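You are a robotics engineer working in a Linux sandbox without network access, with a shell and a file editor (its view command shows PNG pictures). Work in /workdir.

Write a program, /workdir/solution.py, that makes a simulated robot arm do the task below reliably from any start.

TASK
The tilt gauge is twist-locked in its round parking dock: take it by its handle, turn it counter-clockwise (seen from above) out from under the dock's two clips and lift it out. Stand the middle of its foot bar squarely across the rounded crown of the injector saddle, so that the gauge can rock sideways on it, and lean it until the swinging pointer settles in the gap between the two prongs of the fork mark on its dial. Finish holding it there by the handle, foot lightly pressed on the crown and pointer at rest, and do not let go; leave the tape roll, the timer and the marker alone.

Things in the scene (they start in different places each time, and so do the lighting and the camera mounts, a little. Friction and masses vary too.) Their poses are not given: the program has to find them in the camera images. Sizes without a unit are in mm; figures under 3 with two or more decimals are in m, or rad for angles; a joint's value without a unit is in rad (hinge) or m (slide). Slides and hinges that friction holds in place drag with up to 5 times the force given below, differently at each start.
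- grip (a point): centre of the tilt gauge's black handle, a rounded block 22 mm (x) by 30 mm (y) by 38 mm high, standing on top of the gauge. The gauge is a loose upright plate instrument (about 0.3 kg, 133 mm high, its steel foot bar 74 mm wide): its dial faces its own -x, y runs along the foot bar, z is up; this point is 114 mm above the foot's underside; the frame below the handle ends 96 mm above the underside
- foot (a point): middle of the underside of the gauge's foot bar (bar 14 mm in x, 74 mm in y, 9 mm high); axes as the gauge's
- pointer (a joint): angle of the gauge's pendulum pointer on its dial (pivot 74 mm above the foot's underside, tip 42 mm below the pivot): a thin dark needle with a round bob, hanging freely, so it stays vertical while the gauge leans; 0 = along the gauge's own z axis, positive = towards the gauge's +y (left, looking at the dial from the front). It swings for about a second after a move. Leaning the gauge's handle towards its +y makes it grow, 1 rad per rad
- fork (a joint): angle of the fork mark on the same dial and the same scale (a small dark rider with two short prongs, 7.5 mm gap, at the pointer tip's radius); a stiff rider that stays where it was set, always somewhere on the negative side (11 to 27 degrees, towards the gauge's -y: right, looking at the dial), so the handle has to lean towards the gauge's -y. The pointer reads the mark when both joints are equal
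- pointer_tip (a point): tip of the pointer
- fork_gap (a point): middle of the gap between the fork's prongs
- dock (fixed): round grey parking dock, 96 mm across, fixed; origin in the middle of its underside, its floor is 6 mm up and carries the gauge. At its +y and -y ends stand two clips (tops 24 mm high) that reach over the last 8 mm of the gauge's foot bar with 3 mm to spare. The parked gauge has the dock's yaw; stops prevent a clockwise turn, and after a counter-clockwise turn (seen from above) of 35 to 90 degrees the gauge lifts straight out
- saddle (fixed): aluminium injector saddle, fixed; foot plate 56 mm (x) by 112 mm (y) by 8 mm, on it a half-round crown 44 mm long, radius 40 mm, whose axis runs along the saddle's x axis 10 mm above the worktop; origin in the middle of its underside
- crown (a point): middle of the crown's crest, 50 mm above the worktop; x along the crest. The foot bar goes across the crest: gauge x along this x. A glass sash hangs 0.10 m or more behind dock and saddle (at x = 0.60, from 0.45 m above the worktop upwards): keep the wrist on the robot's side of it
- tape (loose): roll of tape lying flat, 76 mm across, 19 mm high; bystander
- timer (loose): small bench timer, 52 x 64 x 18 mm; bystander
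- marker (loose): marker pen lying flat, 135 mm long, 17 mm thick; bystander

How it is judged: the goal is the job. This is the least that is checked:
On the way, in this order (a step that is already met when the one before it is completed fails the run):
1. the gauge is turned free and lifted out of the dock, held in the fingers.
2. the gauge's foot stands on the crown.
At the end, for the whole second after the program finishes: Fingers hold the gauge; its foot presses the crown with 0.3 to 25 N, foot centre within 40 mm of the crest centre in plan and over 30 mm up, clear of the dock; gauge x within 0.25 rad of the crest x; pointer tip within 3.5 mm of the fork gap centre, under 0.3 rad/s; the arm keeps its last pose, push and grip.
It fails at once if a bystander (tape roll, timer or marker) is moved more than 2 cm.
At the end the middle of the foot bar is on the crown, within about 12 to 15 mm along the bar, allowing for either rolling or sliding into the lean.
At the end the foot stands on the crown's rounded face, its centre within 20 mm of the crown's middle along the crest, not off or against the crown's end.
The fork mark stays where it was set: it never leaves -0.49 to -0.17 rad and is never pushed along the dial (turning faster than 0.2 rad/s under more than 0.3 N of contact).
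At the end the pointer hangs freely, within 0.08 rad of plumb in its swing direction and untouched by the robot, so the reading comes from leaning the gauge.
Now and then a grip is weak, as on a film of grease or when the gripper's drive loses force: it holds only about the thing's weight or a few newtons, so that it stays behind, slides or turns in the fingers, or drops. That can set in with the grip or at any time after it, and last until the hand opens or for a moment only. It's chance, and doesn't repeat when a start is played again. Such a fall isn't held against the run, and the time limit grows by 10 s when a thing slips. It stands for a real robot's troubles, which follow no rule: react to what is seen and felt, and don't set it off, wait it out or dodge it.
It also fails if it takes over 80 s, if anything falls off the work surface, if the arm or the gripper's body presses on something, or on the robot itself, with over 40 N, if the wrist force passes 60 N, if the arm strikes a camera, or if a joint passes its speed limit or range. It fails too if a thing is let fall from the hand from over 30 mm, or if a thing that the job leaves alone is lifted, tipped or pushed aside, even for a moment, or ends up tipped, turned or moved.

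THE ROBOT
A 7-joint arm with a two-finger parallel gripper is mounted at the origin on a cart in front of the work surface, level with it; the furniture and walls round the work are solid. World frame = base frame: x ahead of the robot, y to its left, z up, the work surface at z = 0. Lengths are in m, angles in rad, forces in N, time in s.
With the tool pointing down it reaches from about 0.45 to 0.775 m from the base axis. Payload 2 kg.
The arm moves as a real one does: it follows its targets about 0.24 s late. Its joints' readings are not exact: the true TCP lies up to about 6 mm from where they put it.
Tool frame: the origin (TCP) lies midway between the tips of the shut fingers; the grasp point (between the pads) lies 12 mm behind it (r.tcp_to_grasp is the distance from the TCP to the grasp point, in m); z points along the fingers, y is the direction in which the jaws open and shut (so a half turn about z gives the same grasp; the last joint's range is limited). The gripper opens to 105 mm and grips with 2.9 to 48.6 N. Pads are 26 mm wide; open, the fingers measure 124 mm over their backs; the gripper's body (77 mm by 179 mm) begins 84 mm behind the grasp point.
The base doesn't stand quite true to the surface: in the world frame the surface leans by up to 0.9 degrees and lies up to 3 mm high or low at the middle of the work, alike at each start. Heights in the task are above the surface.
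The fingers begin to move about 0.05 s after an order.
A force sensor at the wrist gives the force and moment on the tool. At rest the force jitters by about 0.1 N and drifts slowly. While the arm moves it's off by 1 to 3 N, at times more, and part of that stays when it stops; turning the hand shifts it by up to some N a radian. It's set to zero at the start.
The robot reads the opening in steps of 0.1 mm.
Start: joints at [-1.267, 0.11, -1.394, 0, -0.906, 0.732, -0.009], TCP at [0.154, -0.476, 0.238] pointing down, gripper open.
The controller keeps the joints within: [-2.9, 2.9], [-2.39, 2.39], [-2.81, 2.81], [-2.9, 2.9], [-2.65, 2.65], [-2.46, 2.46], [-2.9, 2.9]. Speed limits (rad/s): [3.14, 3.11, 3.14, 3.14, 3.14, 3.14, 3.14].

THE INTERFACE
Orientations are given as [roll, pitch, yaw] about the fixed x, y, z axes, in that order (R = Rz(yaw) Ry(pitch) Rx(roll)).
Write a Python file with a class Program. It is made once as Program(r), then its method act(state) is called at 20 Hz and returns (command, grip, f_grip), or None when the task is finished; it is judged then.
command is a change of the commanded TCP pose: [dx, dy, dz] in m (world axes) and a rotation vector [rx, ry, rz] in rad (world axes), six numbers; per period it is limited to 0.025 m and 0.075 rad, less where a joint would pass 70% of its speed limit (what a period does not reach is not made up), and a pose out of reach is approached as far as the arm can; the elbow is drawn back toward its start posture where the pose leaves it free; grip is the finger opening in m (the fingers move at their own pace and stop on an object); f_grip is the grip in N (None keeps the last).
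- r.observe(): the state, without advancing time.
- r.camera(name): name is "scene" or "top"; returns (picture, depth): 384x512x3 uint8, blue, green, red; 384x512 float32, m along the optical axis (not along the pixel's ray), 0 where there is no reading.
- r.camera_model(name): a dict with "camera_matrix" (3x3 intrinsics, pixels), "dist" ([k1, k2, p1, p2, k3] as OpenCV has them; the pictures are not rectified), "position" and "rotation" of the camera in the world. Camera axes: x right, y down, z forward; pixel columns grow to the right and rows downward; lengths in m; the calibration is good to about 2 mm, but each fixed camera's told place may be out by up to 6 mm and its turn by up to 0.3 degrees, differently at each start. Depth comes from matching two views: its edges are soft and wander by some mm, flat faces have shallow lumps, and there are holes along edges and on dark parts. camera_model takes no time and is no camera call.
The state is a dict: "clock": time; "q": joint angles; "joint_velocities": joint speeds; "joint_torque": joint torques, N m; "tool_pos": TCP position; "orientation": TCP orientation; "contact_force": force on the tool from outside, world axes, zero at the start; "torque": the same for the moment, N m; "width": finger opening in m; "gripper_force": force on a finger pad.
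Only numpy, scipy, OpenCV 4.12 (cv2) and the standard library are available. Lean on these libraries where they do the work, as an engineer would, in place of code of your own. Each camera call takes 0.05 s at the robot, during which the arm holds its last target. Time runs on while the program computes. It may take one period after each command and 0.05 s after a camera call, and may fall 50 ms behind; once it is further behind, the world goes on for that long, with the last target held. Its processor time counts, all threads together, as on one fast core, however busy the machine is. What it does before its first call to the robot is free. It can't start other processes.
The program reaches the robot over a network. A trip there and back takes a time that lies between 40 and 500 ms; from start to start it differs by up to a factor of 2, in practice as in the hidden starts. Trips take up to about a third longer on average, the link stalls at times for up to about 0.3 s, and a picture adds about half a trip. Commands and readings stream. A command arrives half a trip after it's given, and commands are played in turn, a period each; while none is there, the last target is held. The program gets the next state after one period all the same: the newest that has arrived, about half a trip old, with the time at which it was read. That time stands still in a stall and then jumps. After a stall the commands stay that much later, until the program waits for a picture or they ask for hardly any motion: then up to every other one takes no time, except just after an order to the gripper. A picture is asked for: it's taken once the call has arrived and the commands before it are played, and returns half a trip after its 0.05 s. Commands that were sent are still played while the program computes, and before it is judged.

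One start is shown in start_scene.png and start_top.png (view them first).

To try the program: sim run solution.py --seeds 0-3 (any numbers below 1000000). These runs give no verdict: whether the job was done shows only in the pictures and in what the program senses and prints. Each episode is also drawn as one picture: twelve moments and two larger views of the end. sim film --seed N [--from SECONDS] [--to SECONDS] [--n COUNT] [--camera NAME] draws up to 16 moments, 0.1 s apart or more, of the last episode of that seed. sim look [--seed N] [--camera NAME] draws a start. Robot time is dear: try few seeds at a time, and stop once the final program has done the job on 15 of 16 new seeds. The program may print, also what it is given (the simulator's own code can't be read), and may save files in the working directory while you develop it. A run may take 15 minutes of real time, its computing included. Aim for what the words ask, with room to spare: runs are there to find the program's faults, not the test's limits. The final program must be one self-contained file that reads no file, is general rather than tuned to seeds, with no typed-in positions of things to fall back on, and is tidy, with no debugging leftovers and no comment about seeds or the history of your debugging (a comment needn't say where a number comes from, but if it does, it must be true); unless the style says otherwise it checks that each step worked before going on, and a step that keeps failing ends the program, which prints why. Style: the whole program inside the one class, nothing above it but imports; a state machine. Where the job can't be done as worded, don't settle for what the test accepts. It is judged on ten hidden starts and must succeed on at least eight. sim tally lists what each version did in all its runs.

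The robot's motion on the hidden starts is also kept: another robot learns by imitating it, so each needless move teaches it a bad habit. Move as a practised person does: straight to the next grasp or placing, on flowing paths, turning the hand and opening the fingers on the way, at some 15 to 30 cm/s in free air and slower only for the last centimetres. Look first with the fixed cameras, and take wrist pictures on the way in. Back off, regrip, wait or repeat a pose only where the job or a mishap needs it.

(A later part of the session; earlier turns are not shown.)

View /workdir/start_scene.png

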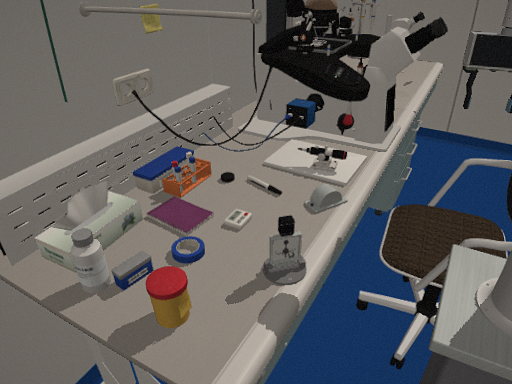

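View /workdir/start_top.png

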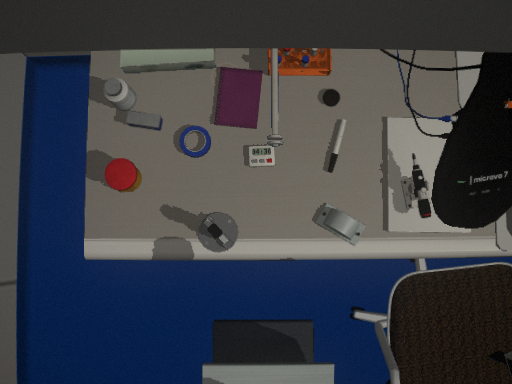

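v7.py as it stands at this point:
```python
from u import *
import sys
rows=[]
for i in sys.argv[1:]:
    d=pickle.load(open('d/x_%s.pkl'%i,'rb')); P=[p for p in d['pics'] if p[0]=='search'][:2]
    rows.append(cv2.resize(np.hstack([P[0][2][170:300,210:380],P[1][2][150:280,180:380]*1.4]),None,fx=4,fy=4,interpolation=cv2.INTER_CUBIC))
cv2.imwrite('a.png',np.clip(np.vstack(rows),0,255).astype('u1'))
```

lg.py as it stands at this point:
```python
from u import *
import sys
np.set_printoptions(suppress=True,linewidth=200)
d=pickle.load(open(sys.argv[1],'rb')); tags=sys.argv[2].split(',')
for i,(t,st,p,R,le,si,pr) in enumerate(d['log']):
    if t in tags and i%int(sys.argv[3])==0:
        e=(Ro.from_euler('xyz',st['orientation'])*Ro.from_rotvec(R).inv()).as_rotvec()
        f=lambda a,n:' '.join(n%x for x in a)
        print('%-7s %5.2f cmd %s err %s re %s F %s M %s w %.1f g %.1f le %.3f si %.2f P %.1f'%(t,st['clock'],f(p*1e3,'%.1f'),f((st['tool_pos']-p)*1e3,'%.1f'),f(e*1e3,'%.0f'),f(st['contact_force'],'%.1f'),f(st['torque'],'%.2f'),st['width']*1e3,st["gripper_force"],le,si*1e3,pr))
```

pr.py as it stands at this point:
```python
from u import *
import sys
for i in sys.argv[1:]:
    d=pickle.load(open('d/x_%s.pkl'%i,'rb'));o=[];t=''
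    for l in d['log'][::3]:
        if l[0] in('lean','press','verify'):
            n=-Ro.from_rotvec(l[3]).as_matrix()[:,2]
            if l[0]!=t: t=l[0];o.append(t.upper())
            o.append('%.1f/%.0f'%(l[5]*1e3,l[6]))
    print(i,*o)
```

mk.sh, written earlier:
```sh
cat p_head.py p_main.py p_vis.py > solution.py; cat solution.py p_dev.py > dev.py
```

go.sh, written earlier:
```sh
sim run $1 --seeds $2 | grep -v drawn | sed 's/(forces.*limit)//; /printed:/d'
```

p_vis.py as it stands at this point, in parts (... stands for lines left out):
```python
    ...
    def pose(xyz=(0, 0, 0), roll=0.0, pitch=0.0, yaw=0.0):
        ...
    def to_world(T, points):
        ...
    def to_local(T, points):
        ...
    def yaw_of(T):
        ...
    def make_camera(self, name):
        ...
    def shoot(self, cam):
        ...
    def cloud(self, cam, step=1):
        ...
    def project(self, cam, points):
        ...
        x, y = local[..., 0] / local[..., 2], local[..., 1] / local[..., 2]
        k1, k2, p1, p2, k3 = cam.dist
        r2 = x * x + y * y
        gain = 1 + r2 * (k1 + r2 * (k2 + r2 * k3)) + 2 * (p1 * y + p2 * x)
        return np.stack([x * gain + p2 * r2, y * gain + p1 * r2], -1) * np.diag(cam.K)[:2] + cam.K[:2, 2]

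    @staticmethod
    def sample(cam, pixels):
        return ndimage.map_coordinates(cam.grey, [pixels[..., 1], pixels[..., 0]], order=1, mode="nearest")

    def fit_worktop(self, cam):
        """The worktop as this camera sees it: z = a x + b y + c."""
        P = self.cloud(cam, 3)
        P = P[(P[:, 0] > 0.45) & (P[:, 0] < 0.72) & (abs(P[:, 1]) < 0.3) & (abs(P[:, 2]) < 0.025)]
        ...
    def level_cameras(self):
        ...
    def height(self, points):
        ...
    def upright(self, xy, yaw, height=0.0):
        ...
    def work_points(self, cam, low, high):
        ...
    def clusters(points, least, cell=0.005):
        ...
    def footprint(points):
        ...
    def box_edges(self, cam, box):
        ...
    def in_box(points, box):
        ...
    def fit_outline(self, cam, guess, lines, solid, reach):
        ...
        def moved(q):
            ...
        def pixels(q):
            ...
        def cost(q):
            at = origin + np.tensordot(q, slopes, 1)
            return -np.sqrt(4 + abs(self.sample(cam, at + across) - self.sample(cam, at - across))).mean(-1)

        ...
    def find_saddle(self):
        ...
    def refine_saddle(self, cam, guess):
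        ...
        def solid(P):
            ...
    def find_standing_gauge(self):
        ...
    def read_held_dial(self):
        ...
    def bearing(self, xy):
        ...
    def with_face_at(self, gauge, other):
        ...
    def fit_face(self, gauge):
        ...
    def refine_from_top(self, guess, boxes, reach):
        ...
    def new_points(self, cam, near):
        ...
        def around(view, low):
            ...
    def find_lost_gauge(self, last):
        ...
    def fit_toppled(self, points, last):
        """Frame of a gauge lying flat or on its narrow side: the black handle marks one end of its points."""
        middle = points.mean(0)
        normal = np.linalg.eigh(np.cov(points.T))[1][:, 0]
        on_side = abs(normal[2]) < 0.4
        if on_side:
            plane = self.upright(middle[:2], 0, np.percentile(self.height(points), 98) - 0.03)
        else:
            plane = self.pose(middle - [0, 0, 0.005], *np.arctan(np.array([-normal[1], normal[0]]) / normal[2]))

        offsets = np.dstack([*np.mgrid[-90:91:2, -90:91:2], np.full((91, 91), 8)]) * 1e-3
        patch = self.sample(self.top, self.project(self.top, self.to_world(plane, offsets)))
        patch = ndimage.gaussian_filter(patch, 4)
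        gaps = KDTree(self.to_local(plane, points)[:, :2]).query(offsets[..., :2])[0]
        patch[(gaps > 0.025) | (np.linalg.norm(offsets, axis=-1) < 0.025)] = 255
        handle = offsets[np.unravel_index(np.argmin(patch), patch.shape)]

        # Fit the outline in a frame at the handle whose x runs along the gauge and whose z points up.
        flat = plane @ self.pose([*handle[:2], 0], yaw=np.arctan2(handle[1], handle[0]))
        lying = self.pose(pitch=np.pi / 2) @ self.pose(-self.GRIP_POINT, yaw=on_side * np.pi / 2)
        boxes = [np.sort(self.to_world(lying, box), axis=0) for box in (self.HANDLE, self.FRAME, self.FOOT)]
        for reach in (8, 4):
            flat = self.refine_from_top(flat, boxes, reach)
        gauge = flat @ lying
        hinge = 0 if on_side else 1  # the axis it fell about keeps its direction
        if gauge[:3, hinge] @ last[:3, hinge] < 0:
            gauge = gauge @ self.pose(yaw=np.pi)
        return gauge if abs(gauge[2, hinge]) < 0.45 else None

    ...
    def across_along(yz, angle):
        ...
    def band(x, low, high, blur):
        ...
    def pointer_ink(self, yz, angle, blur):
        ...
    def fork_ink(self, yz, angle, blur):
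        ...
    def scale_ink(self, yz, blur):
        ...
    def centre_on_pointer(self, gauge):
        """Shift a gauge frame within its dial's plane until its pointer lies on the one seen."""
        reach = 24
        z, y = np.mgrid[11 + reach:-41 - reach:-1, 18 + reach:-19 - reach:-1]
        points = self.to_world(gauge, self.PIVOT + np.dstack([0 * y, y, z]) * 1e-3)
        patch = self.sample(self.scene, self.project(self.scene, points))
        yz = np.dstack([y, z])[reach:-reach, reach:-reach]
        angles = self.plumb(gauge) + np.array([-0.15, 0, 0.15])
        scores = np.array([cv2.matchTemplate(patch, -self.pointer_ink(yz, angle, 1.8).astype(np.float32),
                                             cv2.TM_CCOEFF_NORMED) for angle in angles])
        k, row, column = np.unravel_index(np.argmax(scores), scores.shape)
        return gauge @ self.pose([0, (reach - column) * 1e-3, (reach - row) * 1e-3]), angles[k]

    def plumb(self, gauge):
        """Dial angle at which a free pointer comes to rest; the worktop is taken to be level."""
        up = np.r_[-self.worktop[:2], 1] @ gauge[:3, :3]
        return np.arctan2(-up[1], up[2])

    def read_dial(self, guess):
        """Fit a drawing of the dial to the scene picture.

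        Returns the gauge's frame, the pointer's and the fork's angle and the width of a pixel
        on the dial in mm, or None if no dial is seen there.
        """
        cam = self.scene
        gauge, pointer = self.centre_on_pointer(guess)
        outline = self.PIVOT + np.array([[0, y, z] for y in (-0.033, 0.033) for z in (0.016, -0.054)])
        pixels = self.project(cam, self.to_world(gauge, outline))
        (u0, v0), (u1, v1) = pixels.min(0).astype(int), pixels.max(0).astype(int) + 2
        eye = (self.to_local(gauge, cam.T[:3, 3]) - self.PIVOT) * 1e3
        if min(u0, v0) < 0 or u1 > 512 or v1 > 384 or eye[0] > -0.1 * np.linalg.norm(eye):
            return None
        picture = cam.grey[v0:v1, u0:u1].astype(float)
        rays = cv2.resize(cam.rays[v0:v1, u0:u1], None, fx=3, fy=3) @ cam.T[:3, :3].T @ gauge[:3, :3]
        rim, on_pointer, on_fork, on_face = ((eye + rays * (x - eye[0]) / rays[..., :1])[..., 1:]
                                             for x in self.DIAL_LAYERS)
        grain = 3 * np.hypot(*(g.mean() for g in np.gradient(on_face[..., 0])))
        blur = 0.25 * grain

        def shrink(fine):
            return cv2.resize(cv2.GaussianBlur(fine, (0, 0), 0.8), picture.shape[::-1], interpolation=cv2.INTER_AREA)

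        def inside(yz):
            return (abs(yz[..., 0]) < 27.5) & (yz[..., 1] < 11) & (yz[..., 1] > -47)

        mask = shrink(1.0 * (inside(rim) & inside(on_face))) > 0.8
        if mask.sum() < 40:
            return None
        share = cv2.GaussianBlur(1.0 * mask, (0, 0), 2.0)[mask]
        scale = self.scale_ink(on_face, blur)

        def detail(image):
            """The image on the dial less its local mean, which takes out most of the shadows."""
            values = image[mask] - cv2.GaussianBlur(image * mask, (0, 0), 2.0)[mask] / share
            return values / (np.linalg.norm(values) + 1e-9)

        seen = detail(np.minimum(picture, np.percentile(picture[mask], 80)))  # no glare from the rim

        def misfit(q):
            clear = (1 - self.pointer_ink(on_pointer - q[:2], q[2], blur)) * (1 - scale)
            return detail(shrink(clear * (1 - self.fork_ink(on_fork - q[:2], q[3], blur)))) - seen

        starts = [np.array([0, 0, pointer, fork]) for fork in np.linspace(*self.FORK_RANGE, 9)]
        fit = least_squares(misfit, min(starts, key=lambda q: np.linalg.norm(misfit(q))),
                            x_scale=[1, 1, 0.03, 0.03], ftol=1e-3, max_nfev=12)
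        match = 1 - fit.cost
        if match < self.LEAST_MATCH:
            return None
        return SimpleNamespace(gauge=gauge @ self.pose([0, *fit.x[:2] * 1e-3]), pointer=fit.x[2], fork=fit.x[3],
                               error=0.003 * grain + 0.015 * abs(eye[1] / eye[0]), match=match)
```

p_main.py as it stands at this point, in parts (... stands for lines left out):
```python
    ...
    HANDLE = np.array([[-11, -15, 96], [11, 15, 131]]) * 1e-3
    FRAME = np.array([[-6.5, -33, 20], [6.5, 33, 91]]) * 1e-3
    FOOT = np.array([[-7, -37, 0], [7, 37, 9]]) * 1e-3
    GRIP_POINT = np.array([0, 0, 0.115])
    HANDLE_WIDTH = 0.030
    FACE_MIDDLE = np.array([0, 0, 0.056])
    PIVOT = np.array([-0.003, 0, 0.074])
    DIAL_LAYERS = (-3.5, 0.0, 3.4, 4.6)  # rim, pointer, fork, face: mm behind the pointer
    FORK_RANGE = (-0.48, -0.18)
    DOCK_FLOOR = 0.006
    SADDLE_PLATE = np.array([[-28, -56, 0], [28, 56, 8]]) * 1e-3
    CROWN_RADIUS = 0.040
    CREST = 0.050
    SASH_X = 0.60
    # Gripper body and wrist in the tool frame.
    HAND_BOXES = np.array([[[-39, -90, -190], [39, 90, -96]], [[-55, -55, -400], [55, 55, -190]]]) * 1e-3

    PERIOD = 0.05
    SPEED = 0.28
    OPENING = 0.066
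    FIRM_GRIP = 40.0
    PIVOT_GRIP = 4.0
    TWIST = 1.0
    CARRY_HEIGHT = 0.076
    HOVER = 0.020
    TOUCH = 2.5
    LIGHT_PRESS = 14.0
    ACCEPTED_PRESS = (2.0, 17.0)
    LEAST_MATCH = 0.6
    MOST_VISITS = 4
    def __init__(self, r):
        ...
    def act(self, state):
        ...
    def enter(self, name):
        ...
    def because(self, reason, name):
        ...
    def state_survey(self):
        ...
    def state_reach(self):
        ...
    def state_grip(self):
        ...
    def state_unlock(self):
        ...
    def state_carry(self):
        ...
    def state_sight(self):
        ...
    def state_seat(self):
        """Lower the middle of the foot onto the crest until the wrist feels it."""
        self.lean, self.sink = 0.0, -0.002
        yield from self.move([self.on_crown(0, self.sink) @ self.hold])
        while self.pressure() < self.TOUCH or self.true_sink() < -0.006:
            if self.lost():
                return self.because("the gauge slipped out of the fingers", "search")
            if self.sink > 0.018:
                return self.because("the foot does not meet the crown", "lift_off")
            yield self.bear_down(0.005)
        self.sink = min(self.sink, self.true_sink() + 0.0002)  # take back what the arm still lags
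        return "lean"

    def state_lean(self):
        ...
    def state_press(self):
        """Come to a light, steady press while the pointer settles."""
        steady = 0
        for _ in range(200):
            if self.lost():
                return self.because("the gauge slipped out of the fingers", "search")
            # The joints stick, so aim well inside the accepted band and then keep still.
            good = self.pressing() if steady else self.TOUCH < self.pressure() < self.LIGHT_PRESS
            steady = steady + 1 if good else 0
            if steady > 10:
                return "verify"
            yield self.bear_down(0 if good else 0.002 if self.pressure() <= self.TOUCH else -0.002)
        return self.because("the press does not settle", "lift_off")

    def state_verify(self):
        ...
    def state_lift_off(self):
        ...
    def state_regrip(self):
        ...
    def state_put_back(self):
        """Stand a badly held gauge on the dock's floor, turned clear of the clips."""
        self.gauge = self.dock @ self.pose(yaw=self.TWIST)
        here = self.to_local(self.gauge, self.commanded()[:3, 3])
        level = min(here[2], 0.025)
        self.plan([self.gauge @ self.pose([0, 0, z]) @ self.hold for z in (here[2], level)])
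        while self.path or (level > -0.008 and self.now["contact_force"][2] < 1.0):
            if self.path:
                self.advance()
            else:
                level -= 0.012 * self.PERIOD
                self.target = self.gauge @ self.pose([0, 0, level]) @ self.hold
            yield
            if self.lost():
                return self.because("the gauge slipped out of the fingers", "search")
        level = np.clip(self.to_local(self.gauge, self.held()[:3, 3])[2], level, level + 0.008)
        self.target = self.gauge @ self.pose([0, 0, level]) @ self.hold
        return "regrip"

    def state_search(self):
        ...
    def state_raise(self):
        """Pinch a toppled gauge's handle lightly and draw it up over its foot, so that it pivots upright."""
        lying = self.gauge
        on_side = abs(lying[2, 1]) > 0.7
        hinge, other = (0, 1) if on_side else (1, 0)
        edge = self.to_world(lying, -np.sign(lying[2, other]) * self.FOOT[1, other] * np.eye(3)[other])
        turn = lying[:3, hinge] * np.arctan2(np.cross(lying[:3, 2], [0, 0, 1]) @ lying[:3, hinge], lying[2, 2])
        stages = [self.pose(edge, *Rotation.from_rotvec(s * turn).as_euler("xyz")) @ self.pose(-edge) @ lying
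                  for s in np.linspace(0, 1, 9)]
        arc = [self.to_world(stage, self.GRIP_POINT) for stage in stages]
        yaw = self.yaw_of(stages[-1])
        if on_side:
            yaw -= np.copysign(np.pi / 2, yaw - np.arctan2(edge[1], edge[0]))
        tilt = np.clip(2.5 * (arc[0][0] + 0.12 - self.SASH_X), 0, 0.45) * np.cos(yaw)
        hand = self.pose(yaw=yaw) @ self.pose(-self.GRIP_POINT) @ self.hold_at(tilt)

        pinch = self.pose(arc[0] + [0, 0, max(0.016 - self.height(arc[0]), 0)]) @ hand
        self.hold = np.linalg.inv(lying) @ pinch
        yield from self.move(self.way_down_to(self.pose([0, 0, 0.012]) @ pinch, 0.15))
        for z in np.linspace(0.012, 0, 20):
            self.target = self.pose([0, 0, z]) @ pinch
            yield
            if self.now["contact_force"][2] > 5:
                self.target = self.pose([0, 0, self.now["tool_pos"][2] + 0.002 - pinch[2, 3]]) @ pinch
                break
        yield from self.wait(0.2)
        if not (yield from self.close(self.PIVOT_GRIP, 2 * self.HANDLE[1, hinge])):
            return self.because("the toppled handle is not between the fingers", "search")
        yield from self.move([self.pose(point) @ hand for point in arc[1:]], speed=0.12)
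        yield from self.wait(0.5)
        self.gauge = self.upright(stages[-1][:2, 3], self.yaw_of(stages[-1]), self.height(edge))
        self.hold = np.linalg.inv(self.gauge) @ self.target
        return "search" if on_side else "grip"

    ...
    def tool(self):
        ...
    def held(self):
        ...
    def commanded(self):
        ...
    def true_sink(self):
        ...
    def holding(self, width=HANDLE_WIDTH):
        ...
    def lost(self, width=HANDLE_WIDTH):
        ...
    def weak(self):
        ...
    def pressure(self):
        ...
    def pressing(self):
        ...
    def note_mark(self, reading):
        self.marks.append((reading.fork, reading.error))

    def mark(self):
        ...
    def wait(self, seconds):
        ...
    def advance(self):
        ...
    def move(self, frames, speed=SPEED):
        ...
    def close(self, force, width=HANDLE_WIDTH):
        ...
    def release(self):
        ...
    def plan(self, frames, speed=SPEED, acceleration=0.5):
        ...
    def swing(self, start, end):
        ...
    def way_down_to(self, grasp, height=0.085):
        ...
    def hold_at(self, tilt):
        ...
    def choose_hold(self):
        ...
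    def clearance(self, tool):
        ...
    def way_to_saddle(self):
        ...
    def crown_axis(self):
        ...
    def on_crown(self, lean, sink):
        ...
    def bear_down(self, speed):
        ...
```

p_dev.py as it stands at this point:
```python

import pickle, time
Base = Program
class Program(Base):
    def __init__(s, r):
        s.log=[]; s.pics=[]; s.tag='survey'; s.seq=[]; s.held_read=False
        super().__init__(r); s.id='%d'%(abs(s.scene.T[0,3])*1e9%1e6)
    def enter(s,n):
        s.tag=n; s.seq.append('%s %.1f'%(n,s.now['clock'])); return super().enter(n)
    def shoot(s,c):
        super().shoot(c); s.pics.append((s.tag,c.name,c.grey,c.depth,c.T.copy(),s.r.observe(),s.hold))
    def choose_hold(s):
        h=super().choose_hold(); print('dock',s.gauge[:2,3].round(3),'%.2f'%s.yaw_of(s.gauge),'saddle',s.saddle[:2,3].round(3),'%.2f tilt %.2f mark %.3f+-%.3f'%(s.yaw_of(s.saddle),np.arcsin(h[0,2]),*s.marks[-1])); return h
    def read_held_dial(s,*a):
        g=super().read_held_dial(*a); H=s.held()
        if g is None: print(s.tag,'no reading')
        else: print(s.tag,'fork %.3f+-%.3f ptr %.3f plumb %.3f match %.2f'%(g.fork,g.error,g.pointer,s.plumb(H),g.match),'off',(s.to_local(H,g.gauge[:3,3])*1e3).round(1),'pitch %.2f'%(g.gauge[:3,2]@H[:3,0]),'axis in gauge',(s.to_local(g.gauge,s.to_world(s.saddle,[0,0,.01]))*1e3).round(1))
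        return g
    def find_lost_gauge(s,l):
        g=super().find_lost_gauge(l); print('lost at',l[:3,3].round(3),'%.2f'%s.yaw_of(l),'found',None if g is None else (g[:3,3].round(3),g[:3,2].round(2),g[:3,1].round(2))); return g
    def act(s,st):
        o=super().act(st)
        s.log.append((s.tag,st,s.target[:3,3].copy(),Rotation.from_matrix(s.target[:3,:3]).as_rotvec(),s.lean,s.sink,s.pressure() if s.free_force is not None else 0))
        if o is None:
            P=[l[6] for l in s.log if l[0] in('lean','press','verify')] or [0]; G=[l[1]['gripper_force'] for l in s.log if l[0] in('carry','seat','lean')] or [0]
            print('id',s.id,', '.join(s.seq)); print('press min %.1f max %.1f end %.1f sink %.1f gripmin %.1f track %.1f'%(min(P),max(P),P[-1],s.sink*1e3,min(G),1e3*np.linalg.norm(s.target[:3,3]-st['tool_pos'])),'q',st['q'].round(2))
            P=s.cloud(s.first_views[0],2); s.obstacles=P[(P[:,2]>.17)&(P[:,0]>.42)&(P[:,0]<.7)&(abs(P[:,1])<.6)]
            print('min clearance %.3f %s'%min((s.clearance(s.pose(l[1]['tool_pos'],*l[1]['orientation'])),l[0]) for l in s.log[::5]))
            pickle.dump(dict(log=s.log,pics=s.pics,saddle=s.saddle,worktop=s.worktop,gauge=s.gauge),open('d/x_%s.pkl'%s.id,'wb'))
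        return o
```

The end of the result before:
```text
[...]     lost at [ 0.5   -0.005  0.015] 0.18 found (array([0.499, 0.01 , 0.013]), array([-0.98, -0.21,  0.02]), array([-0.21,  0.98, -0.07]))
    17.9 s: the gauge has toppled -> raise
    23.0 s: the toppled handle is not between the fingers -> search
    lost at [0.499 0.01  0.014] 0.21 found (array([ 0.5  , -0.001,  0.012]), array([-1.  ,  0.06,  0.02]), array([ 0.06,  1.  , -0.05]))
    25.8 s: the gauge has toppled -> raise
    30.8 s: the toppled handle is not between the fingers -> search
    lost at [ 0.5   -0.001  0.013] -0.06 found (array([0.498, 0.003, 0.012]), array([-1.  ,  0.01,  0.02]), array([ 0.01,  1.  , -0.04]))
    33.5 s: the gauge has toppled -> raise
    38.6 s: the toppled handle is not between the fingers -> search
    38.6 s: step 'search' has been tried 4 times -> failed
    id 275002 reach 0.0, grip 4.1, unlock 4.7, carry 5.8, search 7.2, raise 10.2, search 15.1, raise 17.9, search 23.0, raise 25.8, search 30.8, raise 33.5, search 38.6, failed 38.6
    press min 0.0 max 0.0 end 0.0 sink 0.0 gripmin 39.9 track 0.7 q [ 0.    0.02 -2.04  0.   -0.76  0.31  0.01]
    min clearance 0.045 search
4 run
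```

```bash
cd /workdir; python3 v7.py 731515 275002; cp a.png e.png;  cp d/x_275002.pkl d/flat2.pkl; for a in "9 10.5 15.5 a" "6 13 24.5 b" "4 14 20.5 c"; do set -- $a; f=$(sim film --seed $1 --from $2 --to $3 --n 12 --camera scene | awk '{print $NF}'); cp $f $4.png; done; python3 lg.py d/x_275002.pkl raise 8 | head -13 | cut -c1-120; python3 lg.py d/x_317496.pkl carry,put_back 1 | head -18 | cut -c1-120
```

View /workdir/e.png

View /workdir/b.png

View /workdir/c.png

```text
raise   11.27 cmd 370.3 -292.9 235.8 err -4.0 -18.0 5.1 re -1 -1 -53 F -0.4 -0.1 -0.3 M 0.01 0.01 -0.00 w 66.0 g 0.0 le 
raise   11.67 cmd 385.7 -217.8 217.6 err -17.9 -84.1 18.0 re 0 2 -249 F -1.5 -0.8 -1.5 M -0.04 0.02 -0.01 w 66.0 g 0.0 l
raise   12.07 cmd 395.7 -128.4 195.6 err -12.8 -108.0 26.8 re -1 -1 -329 F -0.3 -0.6 -0.8 M -0.01 0.01 -0.01 w 66.0 g 0.
raise   12.47 cmd 388.8 -43.7 161.2 err 6.2 -104.4 39.8 re -1 -2 -330 F -0.7 1.0 -0.1 M -0.01 0.00 -0.00 w 66.0 g 0.0 le
raise   12.87 cmd 386.7 -25.2 68.5 err 3.4 -36.2 103.1 re -0 1 -116 F -0.5 0.1 0.7 M 0.01 0.02 -0.00 w 66.0 g 0.0 le 0.0
raise   13.27 cmd 386.7 -25.2 20.0 err 0.1 -1.3 73.1 re -1 -4 -3 F -0.2 -0.6 0.2 M -0.01 0.01 -0.01 w 66.0 g 0.0 le 0.00
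raise   13.67 cmd 386.7 -25.2 15.3 err -0.5 -0.3 12.6 re -0 0 1 F -0.2 -0.0 -0.7 M -0.01 0.02 0.00 w 66.0 g 0.0 le 0.000
raise   14.07 cmd 386.7 -25.2 10.3 err 0.3 -0.4 7.2 re -1 -2 1 F -0.4 -0.1 -0.3 M -0.00 0.01 -0.00 w 66.0 g 0.0 le 0.000
raise   14.47 cmd 386.7 -25.2 7.1 err 0.1 -0.4 4.9 re -0 -1 1 F -0.1 -0.2 -0.6 M -0.01 0.02 0.00 w 66.0 g 0.0 le 0.000 s
raise   14.87 cmd 386.7 -25.2 7.1 err -0.0 -0.4 0.8 re -0 -1 1 F -0.2 -0.1 -0.0 M -0.01 0.01 -0.01 w 63.1 g 0.0 le 0.000
raise   18.88 cmd 350.4 -322.8 238.3 err -2.2 -7.9 2.3 re -0 -1 -23 F -0.1 0.0 -0.3 M 0.00 0.00 -0.00 w 66.0 g 0.0 le 0.
raise   19.28 cmd 368.3 -261.3 224.9 err -19.3 -67.8 15.3 re 0 -1 -200 F -0.2 -0.9 0.5 M -0.06 0.01 -0.01 w 66.0 g 0.0 l
raise   19.68 cmd 387.9 -172.6 205.3 err -22.7 -105.4 24.0 re -1 -3 -317 F 0.3 -1.1 -0.6 M -0.01 0.02 -0.01 w 66.0 g 0.0
carry    5.65 cmd 484.1 -117.7 116.5 err 2.2 -0.6 -5.4 re -5 -6 -446 F 1.5 0.4 1.7 M 0.23 -0.38 -0.05 w 29.9 g 39.9 le 0
carry    5.70 cmd 484.2 -117.7 121.3 err 2.2 -0.5 -10.2 re -4 -6 -396 F 1.4 0.3 3.0 M 0.29 -0.41 -0.05 w 29.9 g 39.9 le 
carry    5.75 cmd 484.2 -117.7 127.8 err 2.2 -0.4 -16.8 re -3 -6 -340 F 1.8 1.0 4.0 M 0.34 -0.44 -0.05 w 29.9 g 39.9 le 
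carry    5.80 cmd 484.3 -117.8 135.6 err 2.1 -0.3 -24.5 re -3 -7 -284 F 1.5 0.6 4.4 M 0.40 -0.47 -0.07 w 29.9 g 39.9 le 
carry    5.85 cmd 484.4 -117.8 143.6 err 2.1 -0.1 -32.5 re -2 -7 -232 F 1.5 0.7 4.5 M 0.47 -0.49 -0.07 w 29.9 g 39.9 le 
carry    5.90 cmd 484.5 -117.8 150.4 err 2.0 -0.0 -39.3 re -2 -7 -184 F 2.1 1.5 4.4 M 0.52 -0.50 -0.07 w 29.9 g 39.9 le 
carry    5.95 cmd 484.5 -117.8 156.0 err 2.0 0.1 -44.9 re -1 -7 -142 F 1.4 1.3 5.6 M 0.58 -0.51 -0.07 w 29.9 g 39.9 le 0
carry    6.00 cmd 484.6 -117.8 160.4 err 2.0 0.1 -49.2 re -1 -7 -105 F 1.7 1.0 6.3 M 0.61 -0.52 -0.07 w 29.9 g 39.9 le 0
carry    6.05 cmd 484.6 -116.3 163.8 err 1.3 -1.3 -52.7 re -0 -6 -69 F 1.8 0.0 -1.3 M 0.06 -0.27 0.01 w 29.9 g 12.0 le 0
put_back  6.10 cmd 484.6 -116.6 163.4 err -0.9 -0.4 -52.0 re 1 1 -47 F 0.0 1.2 -3.4 M 0.03 0.04 0.01 w 29.9 g 12.0 le 0.
put_back  6.15 cmd 484.6 -117.0 161.7 err -2.5 0.4 -48.3 re 3 6 -32 F -0.3 0.6 -4.4 M 0.02 0.04 0.01 w 29.9 g 12.0 le 0.
put_back  6.20 cmd 484.6 -117.3 158.8 err -3.1 0.8 -40.7 re 4 9 -21 F 0.6 1.2 -4.3 M -0.01 0.05 0.01 w 29.9 g 12.0 le 0.
put_back  6.25 cmd 484.5 -117.5 154.7 err -2.5 1.0 -29.3 re 4 8 -13 F -0.1 1.5 -3.1 M 0.14 0.12 0.01 w 29.9 g 12.0 le 0.
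put_back  6.30 cmd 484.5 -117.7 149.4 err -1.0 0.7 -15.6 re 3 5 -9 F -0.3 0.4 -2.6 M -0.02 -0.01 -0.00 w 29.9 g 12.0 le 
put_back  6.35 cmd 484.4 -117.7 144.1 err 0.4 0.5 -2.1 re 2 1 -6 F -1.3 0.4 -1.5 M -0.03 -0.02 0.01 w 29.7 g 12.0 le 0.0
carry   13.81 cmd 489.1 -120.6 115.5 err 0.3 -0.6 -4.6 re -0 -2 -40 F -0.0 -0.3 4.4 M -0.03 0.09 0.01 w 29.7 g 40.0 le 0
carry   13.86 cmd 489.1 -120.6 119.3 err 0.3 -0.6 -8.4 re -0 -2 -40 F -0.2 -0.4 4.5 M 0.03 0.14 -0.00 w 29.7 g 40.0 le 0
carry   13.91 cmd 489.2 -120.6 124.3 err 0.3 -0.5 -13.5 re -0 -2 -38 F -0.1 -0.4 4.6 M 0.06 0.19 0.00 w 29.7 g 40.0 le 0
```

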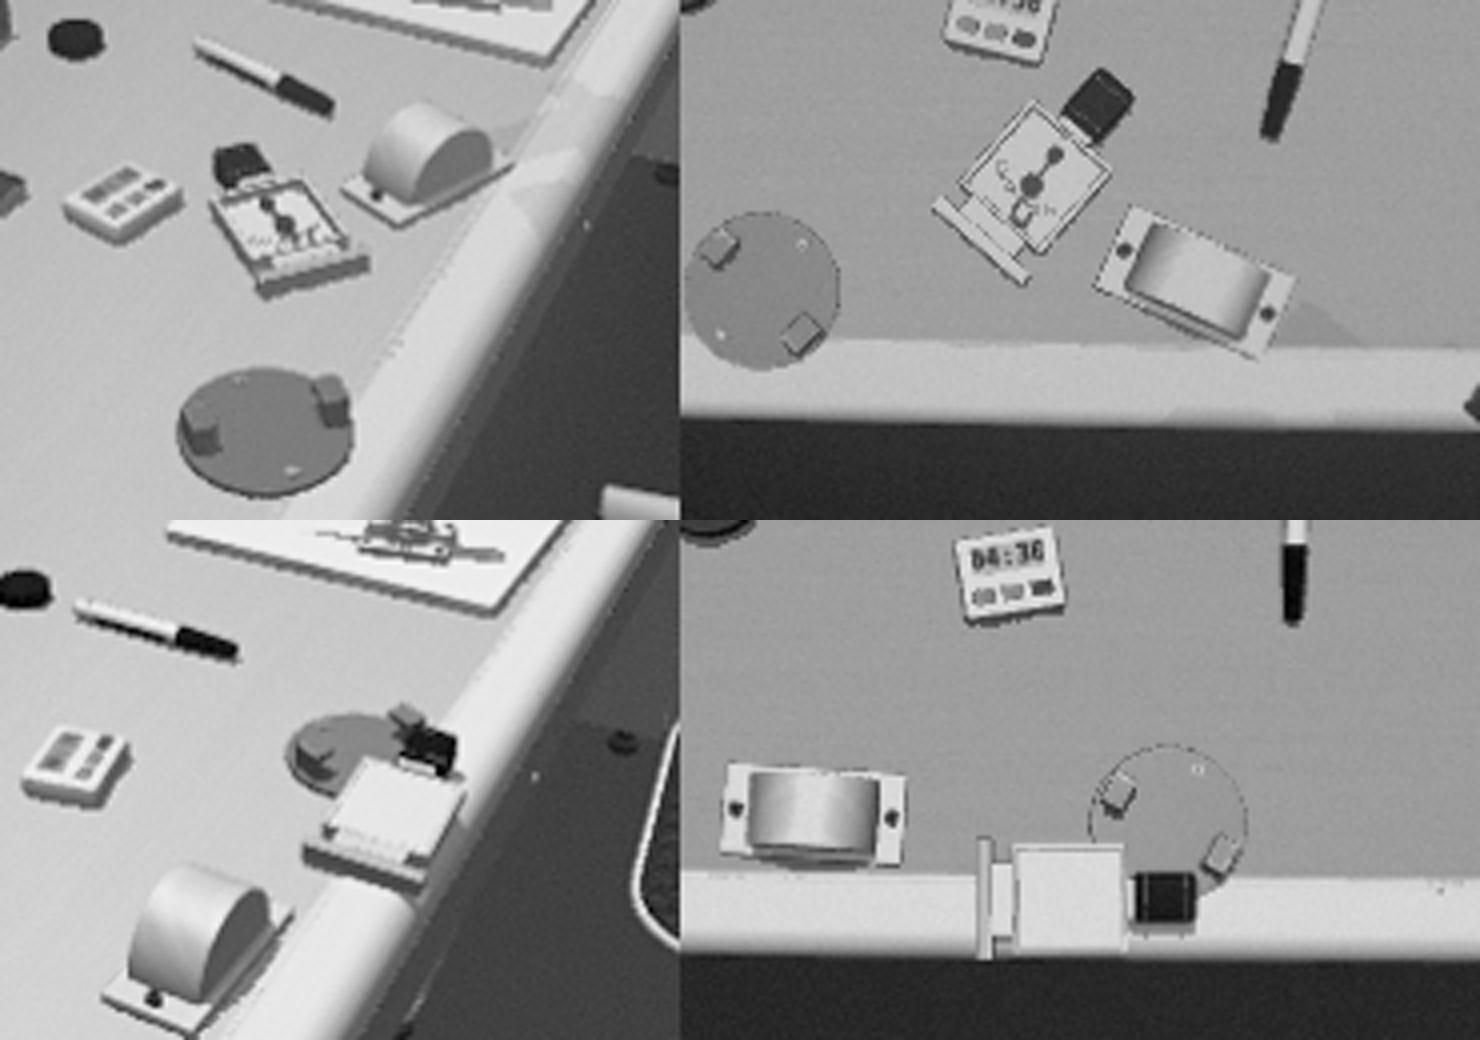

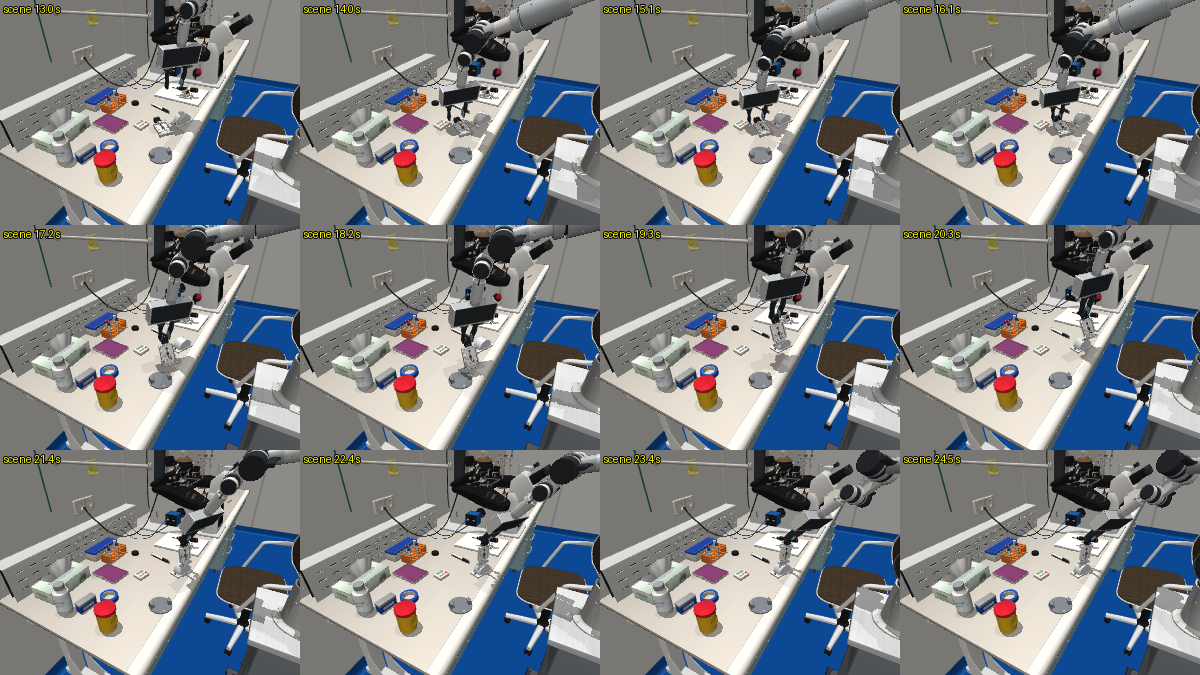

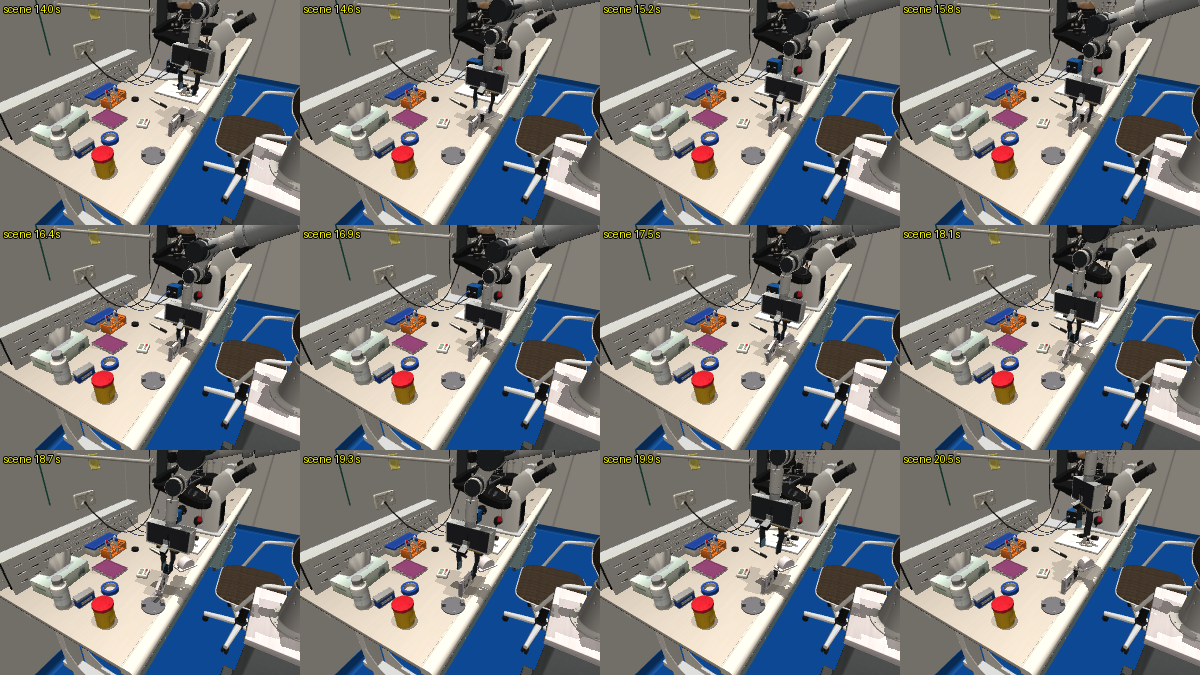

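```bash
cd /workdir; python3 pr.py 182966 370594 78874; python3 - <<'E'
s=open('p_vis.py').read()
s=s.replace('''        patch = self.sample(self.top, self.project(self.top, self.to_world(plane, offsets)))
        patch = ndimage.gaussian_filter(patch, 4)
''','''        pixels = self.project(self.top, self.to_world(plane, offsets))
        floor = ndimage.binary_dilation(self.height(self.cloud(self.top)).reshape(384, 512) < -0.03, iterations=5)
        patch = ndimage.gaussian_filter(self.sample(np.where(floor, 255, self.top.grey), pixels), 4)
''')
s=s.replace("def sample(cam, pixels):\n        return ndimage.map_coordinates(cam.grey,","def sample(image, pixels):\n        return ndimage.map_coordinates(image,")
s=s.replace("            return -np.sqrt(4 + abs(self.sample(cam, at + across) - self.sample(cam, at - across))).mean(-1)","            contrast = abs(self.sample(cam.grey, at + across) - self.sample(cam.grey, at - across))\n            return -np.sqrt(4 + contrast).mean(-1)")
s=s.replace("self.sample(self.scene, ","self.sample(self.scene.grey, ")
s=s.replace('''        Returns the gauge's frame, the pointer's and the fork's angle and the width of a pixel
        on the dial in mm, or None if no dial is seen there.''','''        Returns the gauge's frame, the pointer's and the fork's angle with their likely error,
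        and the correlation of the fit; or None if no dial is seen there.''')
s=s.replace("np.gradient(on_face[..., 0])))\n","np.gradient(on_face[..., 0])))  # mm per pixel\n")
open('p_vis.py','w').write(s)
s=open('p_main.py').read()
a=s.index("        tilt = np.clip(2.5"); b=s.index("        self.hold = np.linalg.inv(lying) @ pinch")
s=s[:a]+'''
        def hand(point, tilt):
            """TCP frame with the pads at `point`, tilted the way the gauge fell."""
            angles = Rotation.from_rotvec(-tilt * turn / np.linalg.norm(turn)).as_euler("xyz")
            return self.pose(point, *angles) @ self.pose(-self.GRIP_POINT, yaw=yaw) @ self.hold_at(0)

        outward = lying[0, 2]
        pinch = hand(arc[0] + [0, 0, max(0.016 - self.height(arc[0]), 0)],
                     -outward * np.clip(2.5 * (arc[0][0] + 0.12 - self.SASH_X), 0, 0.45))
'''+s[b:]
s=s.replace('''        yield from self.move([self.pose(point) @ hand for point in arc[1:]], speed=0.12)
''','''
        # Pad friction stops the pivot some 0.5 rad short of upright; the wrist turns the rest.
        tilt = 0.25 * (1 - outward)
        rise = [hand(point, min(tilt, k * 0.1 - 0.2 * outward)) for k, point in enumerate(arc[1:-1])]
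        top = arc[-1] + [0, 0, 0.005]
        yield from self.move(rise + [hand(top, tilt), hand(top, tilt - 0.5), hand(arc[-1], tilt - 0.5)], speed=0.1)
''').replace("PIVOT_GRIP = 4.0","PIVOT_GRIP = 3.5")
s=s.replace('''        self.gauge = self.dock @ self.pose(yaw=self.TWIST)
''','''        yield from self.wait(0.5)  # the arm lags: only once it has stopped is it known that the gauge came along
        self.gauge = self.dock @ self.pose(yaw=self.TWIST)
''')
s=s.replace("        self.marks.append((reading.fork, reading.error))",'''        """Keep a reading of the fork, trusting it less if the pointer does not look plumb in it."""
        self.marks.append((reading.fork, np.hypot(reading.error, reading.pointer - self.plumb(reading.gauge))))''')
s=s.replace("self.true_sink() + 0.0002)","self.true_sink() - 0.0003)")
s=s.replace('''        steady = 0
        for _ in range(200):''','''        steady, speed = 0, 0.0
        for _ in range(200):''').replace('''            yield self.bear_down(0 if good else 0.002 if self.pressure() <= self.TOUCH else -0.002)
''','''            if steady == 1:
                self.sink -= 0.25 * speed  # take back part of the travel not yet felt
            speed = 0.0 if good else 0.002 if self.pressure() <= self.TOUCH else -0.002
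            yield self.bear_down(speed)
''')
open('p_main.py','w').write(s)
s=open('p_dev.py').read()
s=s.replace("        o=super().act(st)\n","""        if hasattr(s,'after'):
            s.now=st; s.after.append(s.pressure())
            if len(s.after)<30: return np.zeros(6),s.opening,s.squeeze
            print('AFTER press %.1f..%.1f'%(min(s.after),max(s.after))); return None
        o=super().act(st)
""").replace("'wb'))\n","'wb'))\n            if s.tag=='done': s.after=[]; return np.zeros(6),s.opening,s.squeeze\n")
open('p_dev.py','w').write(s)
E
sh mk.sh; sh go.sh inj_weak_lift.py 14; sh go.sh inj_drop.py 4,6,9,13
```

```text
182966 LEAN 0.0/4 0.0/11 -0.1/14 -0.4/23 -0.8/21 -1.1/18 -1.3/15 -1.4/11 -1.4/9 -1.4/6 -1.4/5 -1.4/4 -1.3/3 -0.9/-1 -0.5/-1 -0.0/-0 0.4/-0 PRESS 0.7/-0 1.0/-0 1.3/-0 1.6/-0 1.9/-0 2.2/-0 2.5/-0 2.7/3 2.7/11 2.7/14 2.7/16
370594 LEAN -1.6/7 -1.7/13 -1.8/16 -2.0/14 -2.2/19 -2.4/16 -2.6/14 -2.7/13 -2.7/7 -2.3/-1 -1.8/-0 -1.4/-0 -0.9/0 PRESS -0.5/-0 -0.2/-0 0.1/-0 0.4/-1 0.7/1 1.0/1 1.1/6 1.1/11 1.1/11 VERIFY 1.1/11
78874 LEAN -2.0/5 -2.0/9 -2.0/9 -2.0/9 -2.0/10 -2.0/5 -1.7/-0 -1.3/-0 -0.8/0 -0.5/4 -0.5/9 -0.5/10 -0.5/10 -0.5/5 -0.4/2 0.1/-0 0.5/-0 PRESS 0.8/-0 1.1/-0 1.4/-1 1.7/-0 2.0/-1 2.3/-0 2.6/-1 2.9/-0 3.2/-0 3.3/5 3.3/9 3.3/9 VERIFY 3.3/9
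seed 14: ran (21.63 s, 0.24 s of it while the program computed)
  peaks : {'wrist_N': 22.01, 'joint_speed': 0.39}
    dock [ 0.483 -0.117] -0.43 saddle [0.487 0.163] -0.15 tilt 0.00 mark -0.259+-0.028
    6.1 s: the grip has gone weak -> put_back
    dock [ 0.483 -0.117] 0.57 saddle [0.487 0.163] -0.15 tilt 0.00 mark -0.259+-0.028
    sight fork -0.260+-0.023 ptr 0.007 plumb 0.000 match 0.89 off [0.8 3.2 0.6] pitch 0.00 axis in gauge [ -1.6  -2.4 -62. ]
    verify fork -0.260+-0.036 ptr -0.235 plumb -0.260 match 0.89 off [ 0.1  1.2 -0.3] pitch -0.00 axis in gauge [ -1.6  -5.8 -40.3]
    id 317496 reach 0.0, grip 4.0, unlock 4.5, carry 5.7, put_back 6.1, regrip 9.6, grip 10.6, unlock 11.2, carry 11.3, sight 13.8, seat 14.2, lean 15.6, press 17.7, verify 18.2, done 18.6
    press min 3.4 max 19.4 end 9.1 sink -1.8 gripmin 12.0 track 1.9 q [ 0.03  0.09 -1.64  0.26 -0.83  0.54  0.14]
    min clearance 0.049 carry
    AFTER press 8.9..9.2
1 run
seed 4: ran (52.59 s, 0.48 s of it while the program computed)
  peaks : {'wrist_N': 11.59, 'joint_speed': 0.39}
    dock [0.488 0.183] -0.91 saddle [ 0.48  -0.145] -0.48 tilt 0.00 mark -0.255+-0.009
    8.3 s: the gauge slipped out of the fingers -> search
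    lost at [0.491 0.09  0.078] -0.07 found (array([0.482, 0.04 , 0.034]), array([-0.05, -1.  , -0.  ]), array([ 0.01, -0.  ,  1.  ]))
    10.5 s: the gauge has toppled -> raise
    lost at [0.485 0.083 0.   ] -0.05 found (array([0.485, 0.095, 0.035]), array([-0.01, -1.  , -0.  ]), array([ 0.01, -0.  ,  1.  ]))
    23.5 s: the gauge has toppled -> raise
    lost at [0.486 0.137 0.003] -0.01 found (array([ 0.49 ,  0.107, -0.003]), array([ 0.01, -0.  ,  1.  ]), array([0.02, 1.  , 0.  ]))
    dock [0.49  0.107] -0.02 saddle [ 0.48  -0.145] -0.48 tilt 0.00 mark -0.255+-0.009
    sight fork -0.182+-0.025 ptr -0.024 plumb -0.001 match 0.91 off [-1.8  5.4  3.8] pitch -0.00 axis in gauge [  0.3  -5.8 -65.7]
    verify fork -0.186+-0.029 ptr -0.253 plumb -0.251 match 0.94 off [ 0.6 -2.2  0.9] pitch 0.00 axis in gauge [ -0.4  -2.3 -41.5]
    48.5 s: the pointer has not settled in the fork -> press
    verify fork -0.188+-0.029 ptr -0.251 plumb -0.251 match 0.94 off [ 0.2 -1.7  1.1] pitch 0.00 axis in gauge [ -0.   -2.7 -41.7]
    id 370594 reach 0.0, grip 5.1, unlock 5.7, carry 6.8, search 8.3, raise 10.5, search 20.2, raise 23.5, search 33.2, reach 36.4, grip 39.9, unlock 40.5, carry 40.6, sight 42.8, seat 43.3, lean 44.5, press 46.5, verify 47.9, press 48.5, verify 49.0, done 49.5
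    press min 0.0 max 15.1 end 11.4 sink 0.9 gripmin 0.0 track 1.4 q [-0.58  0.17 -1.57  0.25 -0.85  0.6  -0.13]
    min clearance 0.020 search
    AFTER press 11.0..11.3
seed 6: ran (29.25 s, 0.23 s of it while the program computed)
  peaks : {'wrist_N': 10.11, 'joint_speed': 0.62}
    dock [0.484 0.153] -0.72 saddle [ 0.494 -0.113] -0.39 tilt 0.00 mark -0.202+-0.013
    8.1 s: the gauge slipped out of the fingers -> search
    lost at [0.494 0.056 0.083] 0.01 found (array([0.517, 0.023, 0.005]), array([ 0.76, -0.64,  0.04]), array([ 0.64,  0.76, -0.  ]))
    10.3 s: the gauge has toppled -> raise
    sight fork -0.269+-0.022 ptr -0.066 plumb -0.000 match 0.89 off [-42.8  -0.3   4. ] pitch 0.40 axis in gauge [ 65.    0.2 -43.3]
    verify fork -0.294+-0.032 ptr -0.297 plumb -0.201 match 0.92 off [ 0.7 -0.2 -0.8] pitch -0.00 axis in gauge [ -1.5  -3.  -42.2]
    id 731515 reach 0.0, grip 4.9, unlock 5.5, carry 6.6, search 8.1, raise 10.3, grip 19.2, unlock 19.5, carry 19.6, sight 21.4, seat 21.9, lean 23.0, press 24.9, verify 25.6, done 26.2
    press min 1.8 max 12.9 end 4.7 sink -2.0 gripmin 39.8 track 1.1 q [-0.45 -0.55 -2.43  0.43 -0.55 -0.12 -0.28]
    min clearance 0.000 raise
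    AFTER press 4.9..8.0
seed 9: stopped at 21.97 s: the arm or the gripper's body pressed on something with over 40 N (arm wrist1 on sash_c0) (21.97 s, 0.32 s of it while the program computed)
  peaks : {'wrist_N': 8.96, 'joint_speed': 0.39}
    dock [ 0.487 -0.07 ] -0.48 saddle [0.49 0.15] -0.04 tilt 0.00 mark -0.239+-0.026
    7.2 s: the gauge slipped out of the fingers -> search
    lost at [0.49  0.023 0.082] 0.16 found (array([0.444, 0.047, 0.011]), array([ 0.06, -1.  ,  0.05]), array([-1.  , -0.06,  0.07]))
    10.2 s: the gauge has toppled -> raise
seed 13: ran (37.24 s, 0.39 s of it while the program computed)
  peaks : {'wrist_N': 8.11, 'joint_speed': 0.39}
    dock [ 0.47  -0.066] -0.78 saddle [0.489 0.239] -0.60 tilt 0.00 mark -0.347+-0.015
    7.1 s: the gauge slipped out of the fingers -> search
    lost at [0.478 0.022 0.08 ] -0.03 found (array([0.48 , 0.063, 0.041]), array([-0.06, -1.  , -0.  ]), array([ 0.01, -0.  ,  1.  ]))
    10.0 s: the gauge has toppled -> raise
    lost at [0.483 0.103 0.006] -0.06 found (array([0.487, 0.072, 0.   ]), array([ 0.01, -0.  ,  1.  ]), array([0.06, 1.  , 0.  ]))
    dock [0.487 0.072] -0.06 saddle [0.489 0.239] -0.60 tilt 0.00 mark -0.347+-0.015
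    sight fork -0.343+-0.013 ptr -0.006 plumb 0.001 match 0.93 off [-1.8  3.3 -0. ] pitch -0.00 axis in gauge [  1.2  -2.4 -61.1]
    verify fork -0.352+-0.019 ptr -0.367 plumb -0.347 match 0.92 off [-0.6  1.   2. ] pitch -0.00 axis in gauge [ -1.1  -8.1 -40.2]
    id 208718 reach 0.0, grip 4.0, unlock 4.5, carry 5.7, search 7.1, raise 10.0, search 19.6, reach 22.8, grip 26.1, unlock 26.6, carry 26.8, sight 28.7, seat 29.1, lean 30.4, press 32.7, verify 33.8, done 34.2
    press min -0.6 max 10.2 end 9.8 sink 3.3 gripmin 39.9 track 2.0 q [ 0.2  -0.06 -1.83  0.27 -0.77  0.36  0.71]
    min clearance 0.030 search
    AFTER press 7.9..9.8
4 run
```

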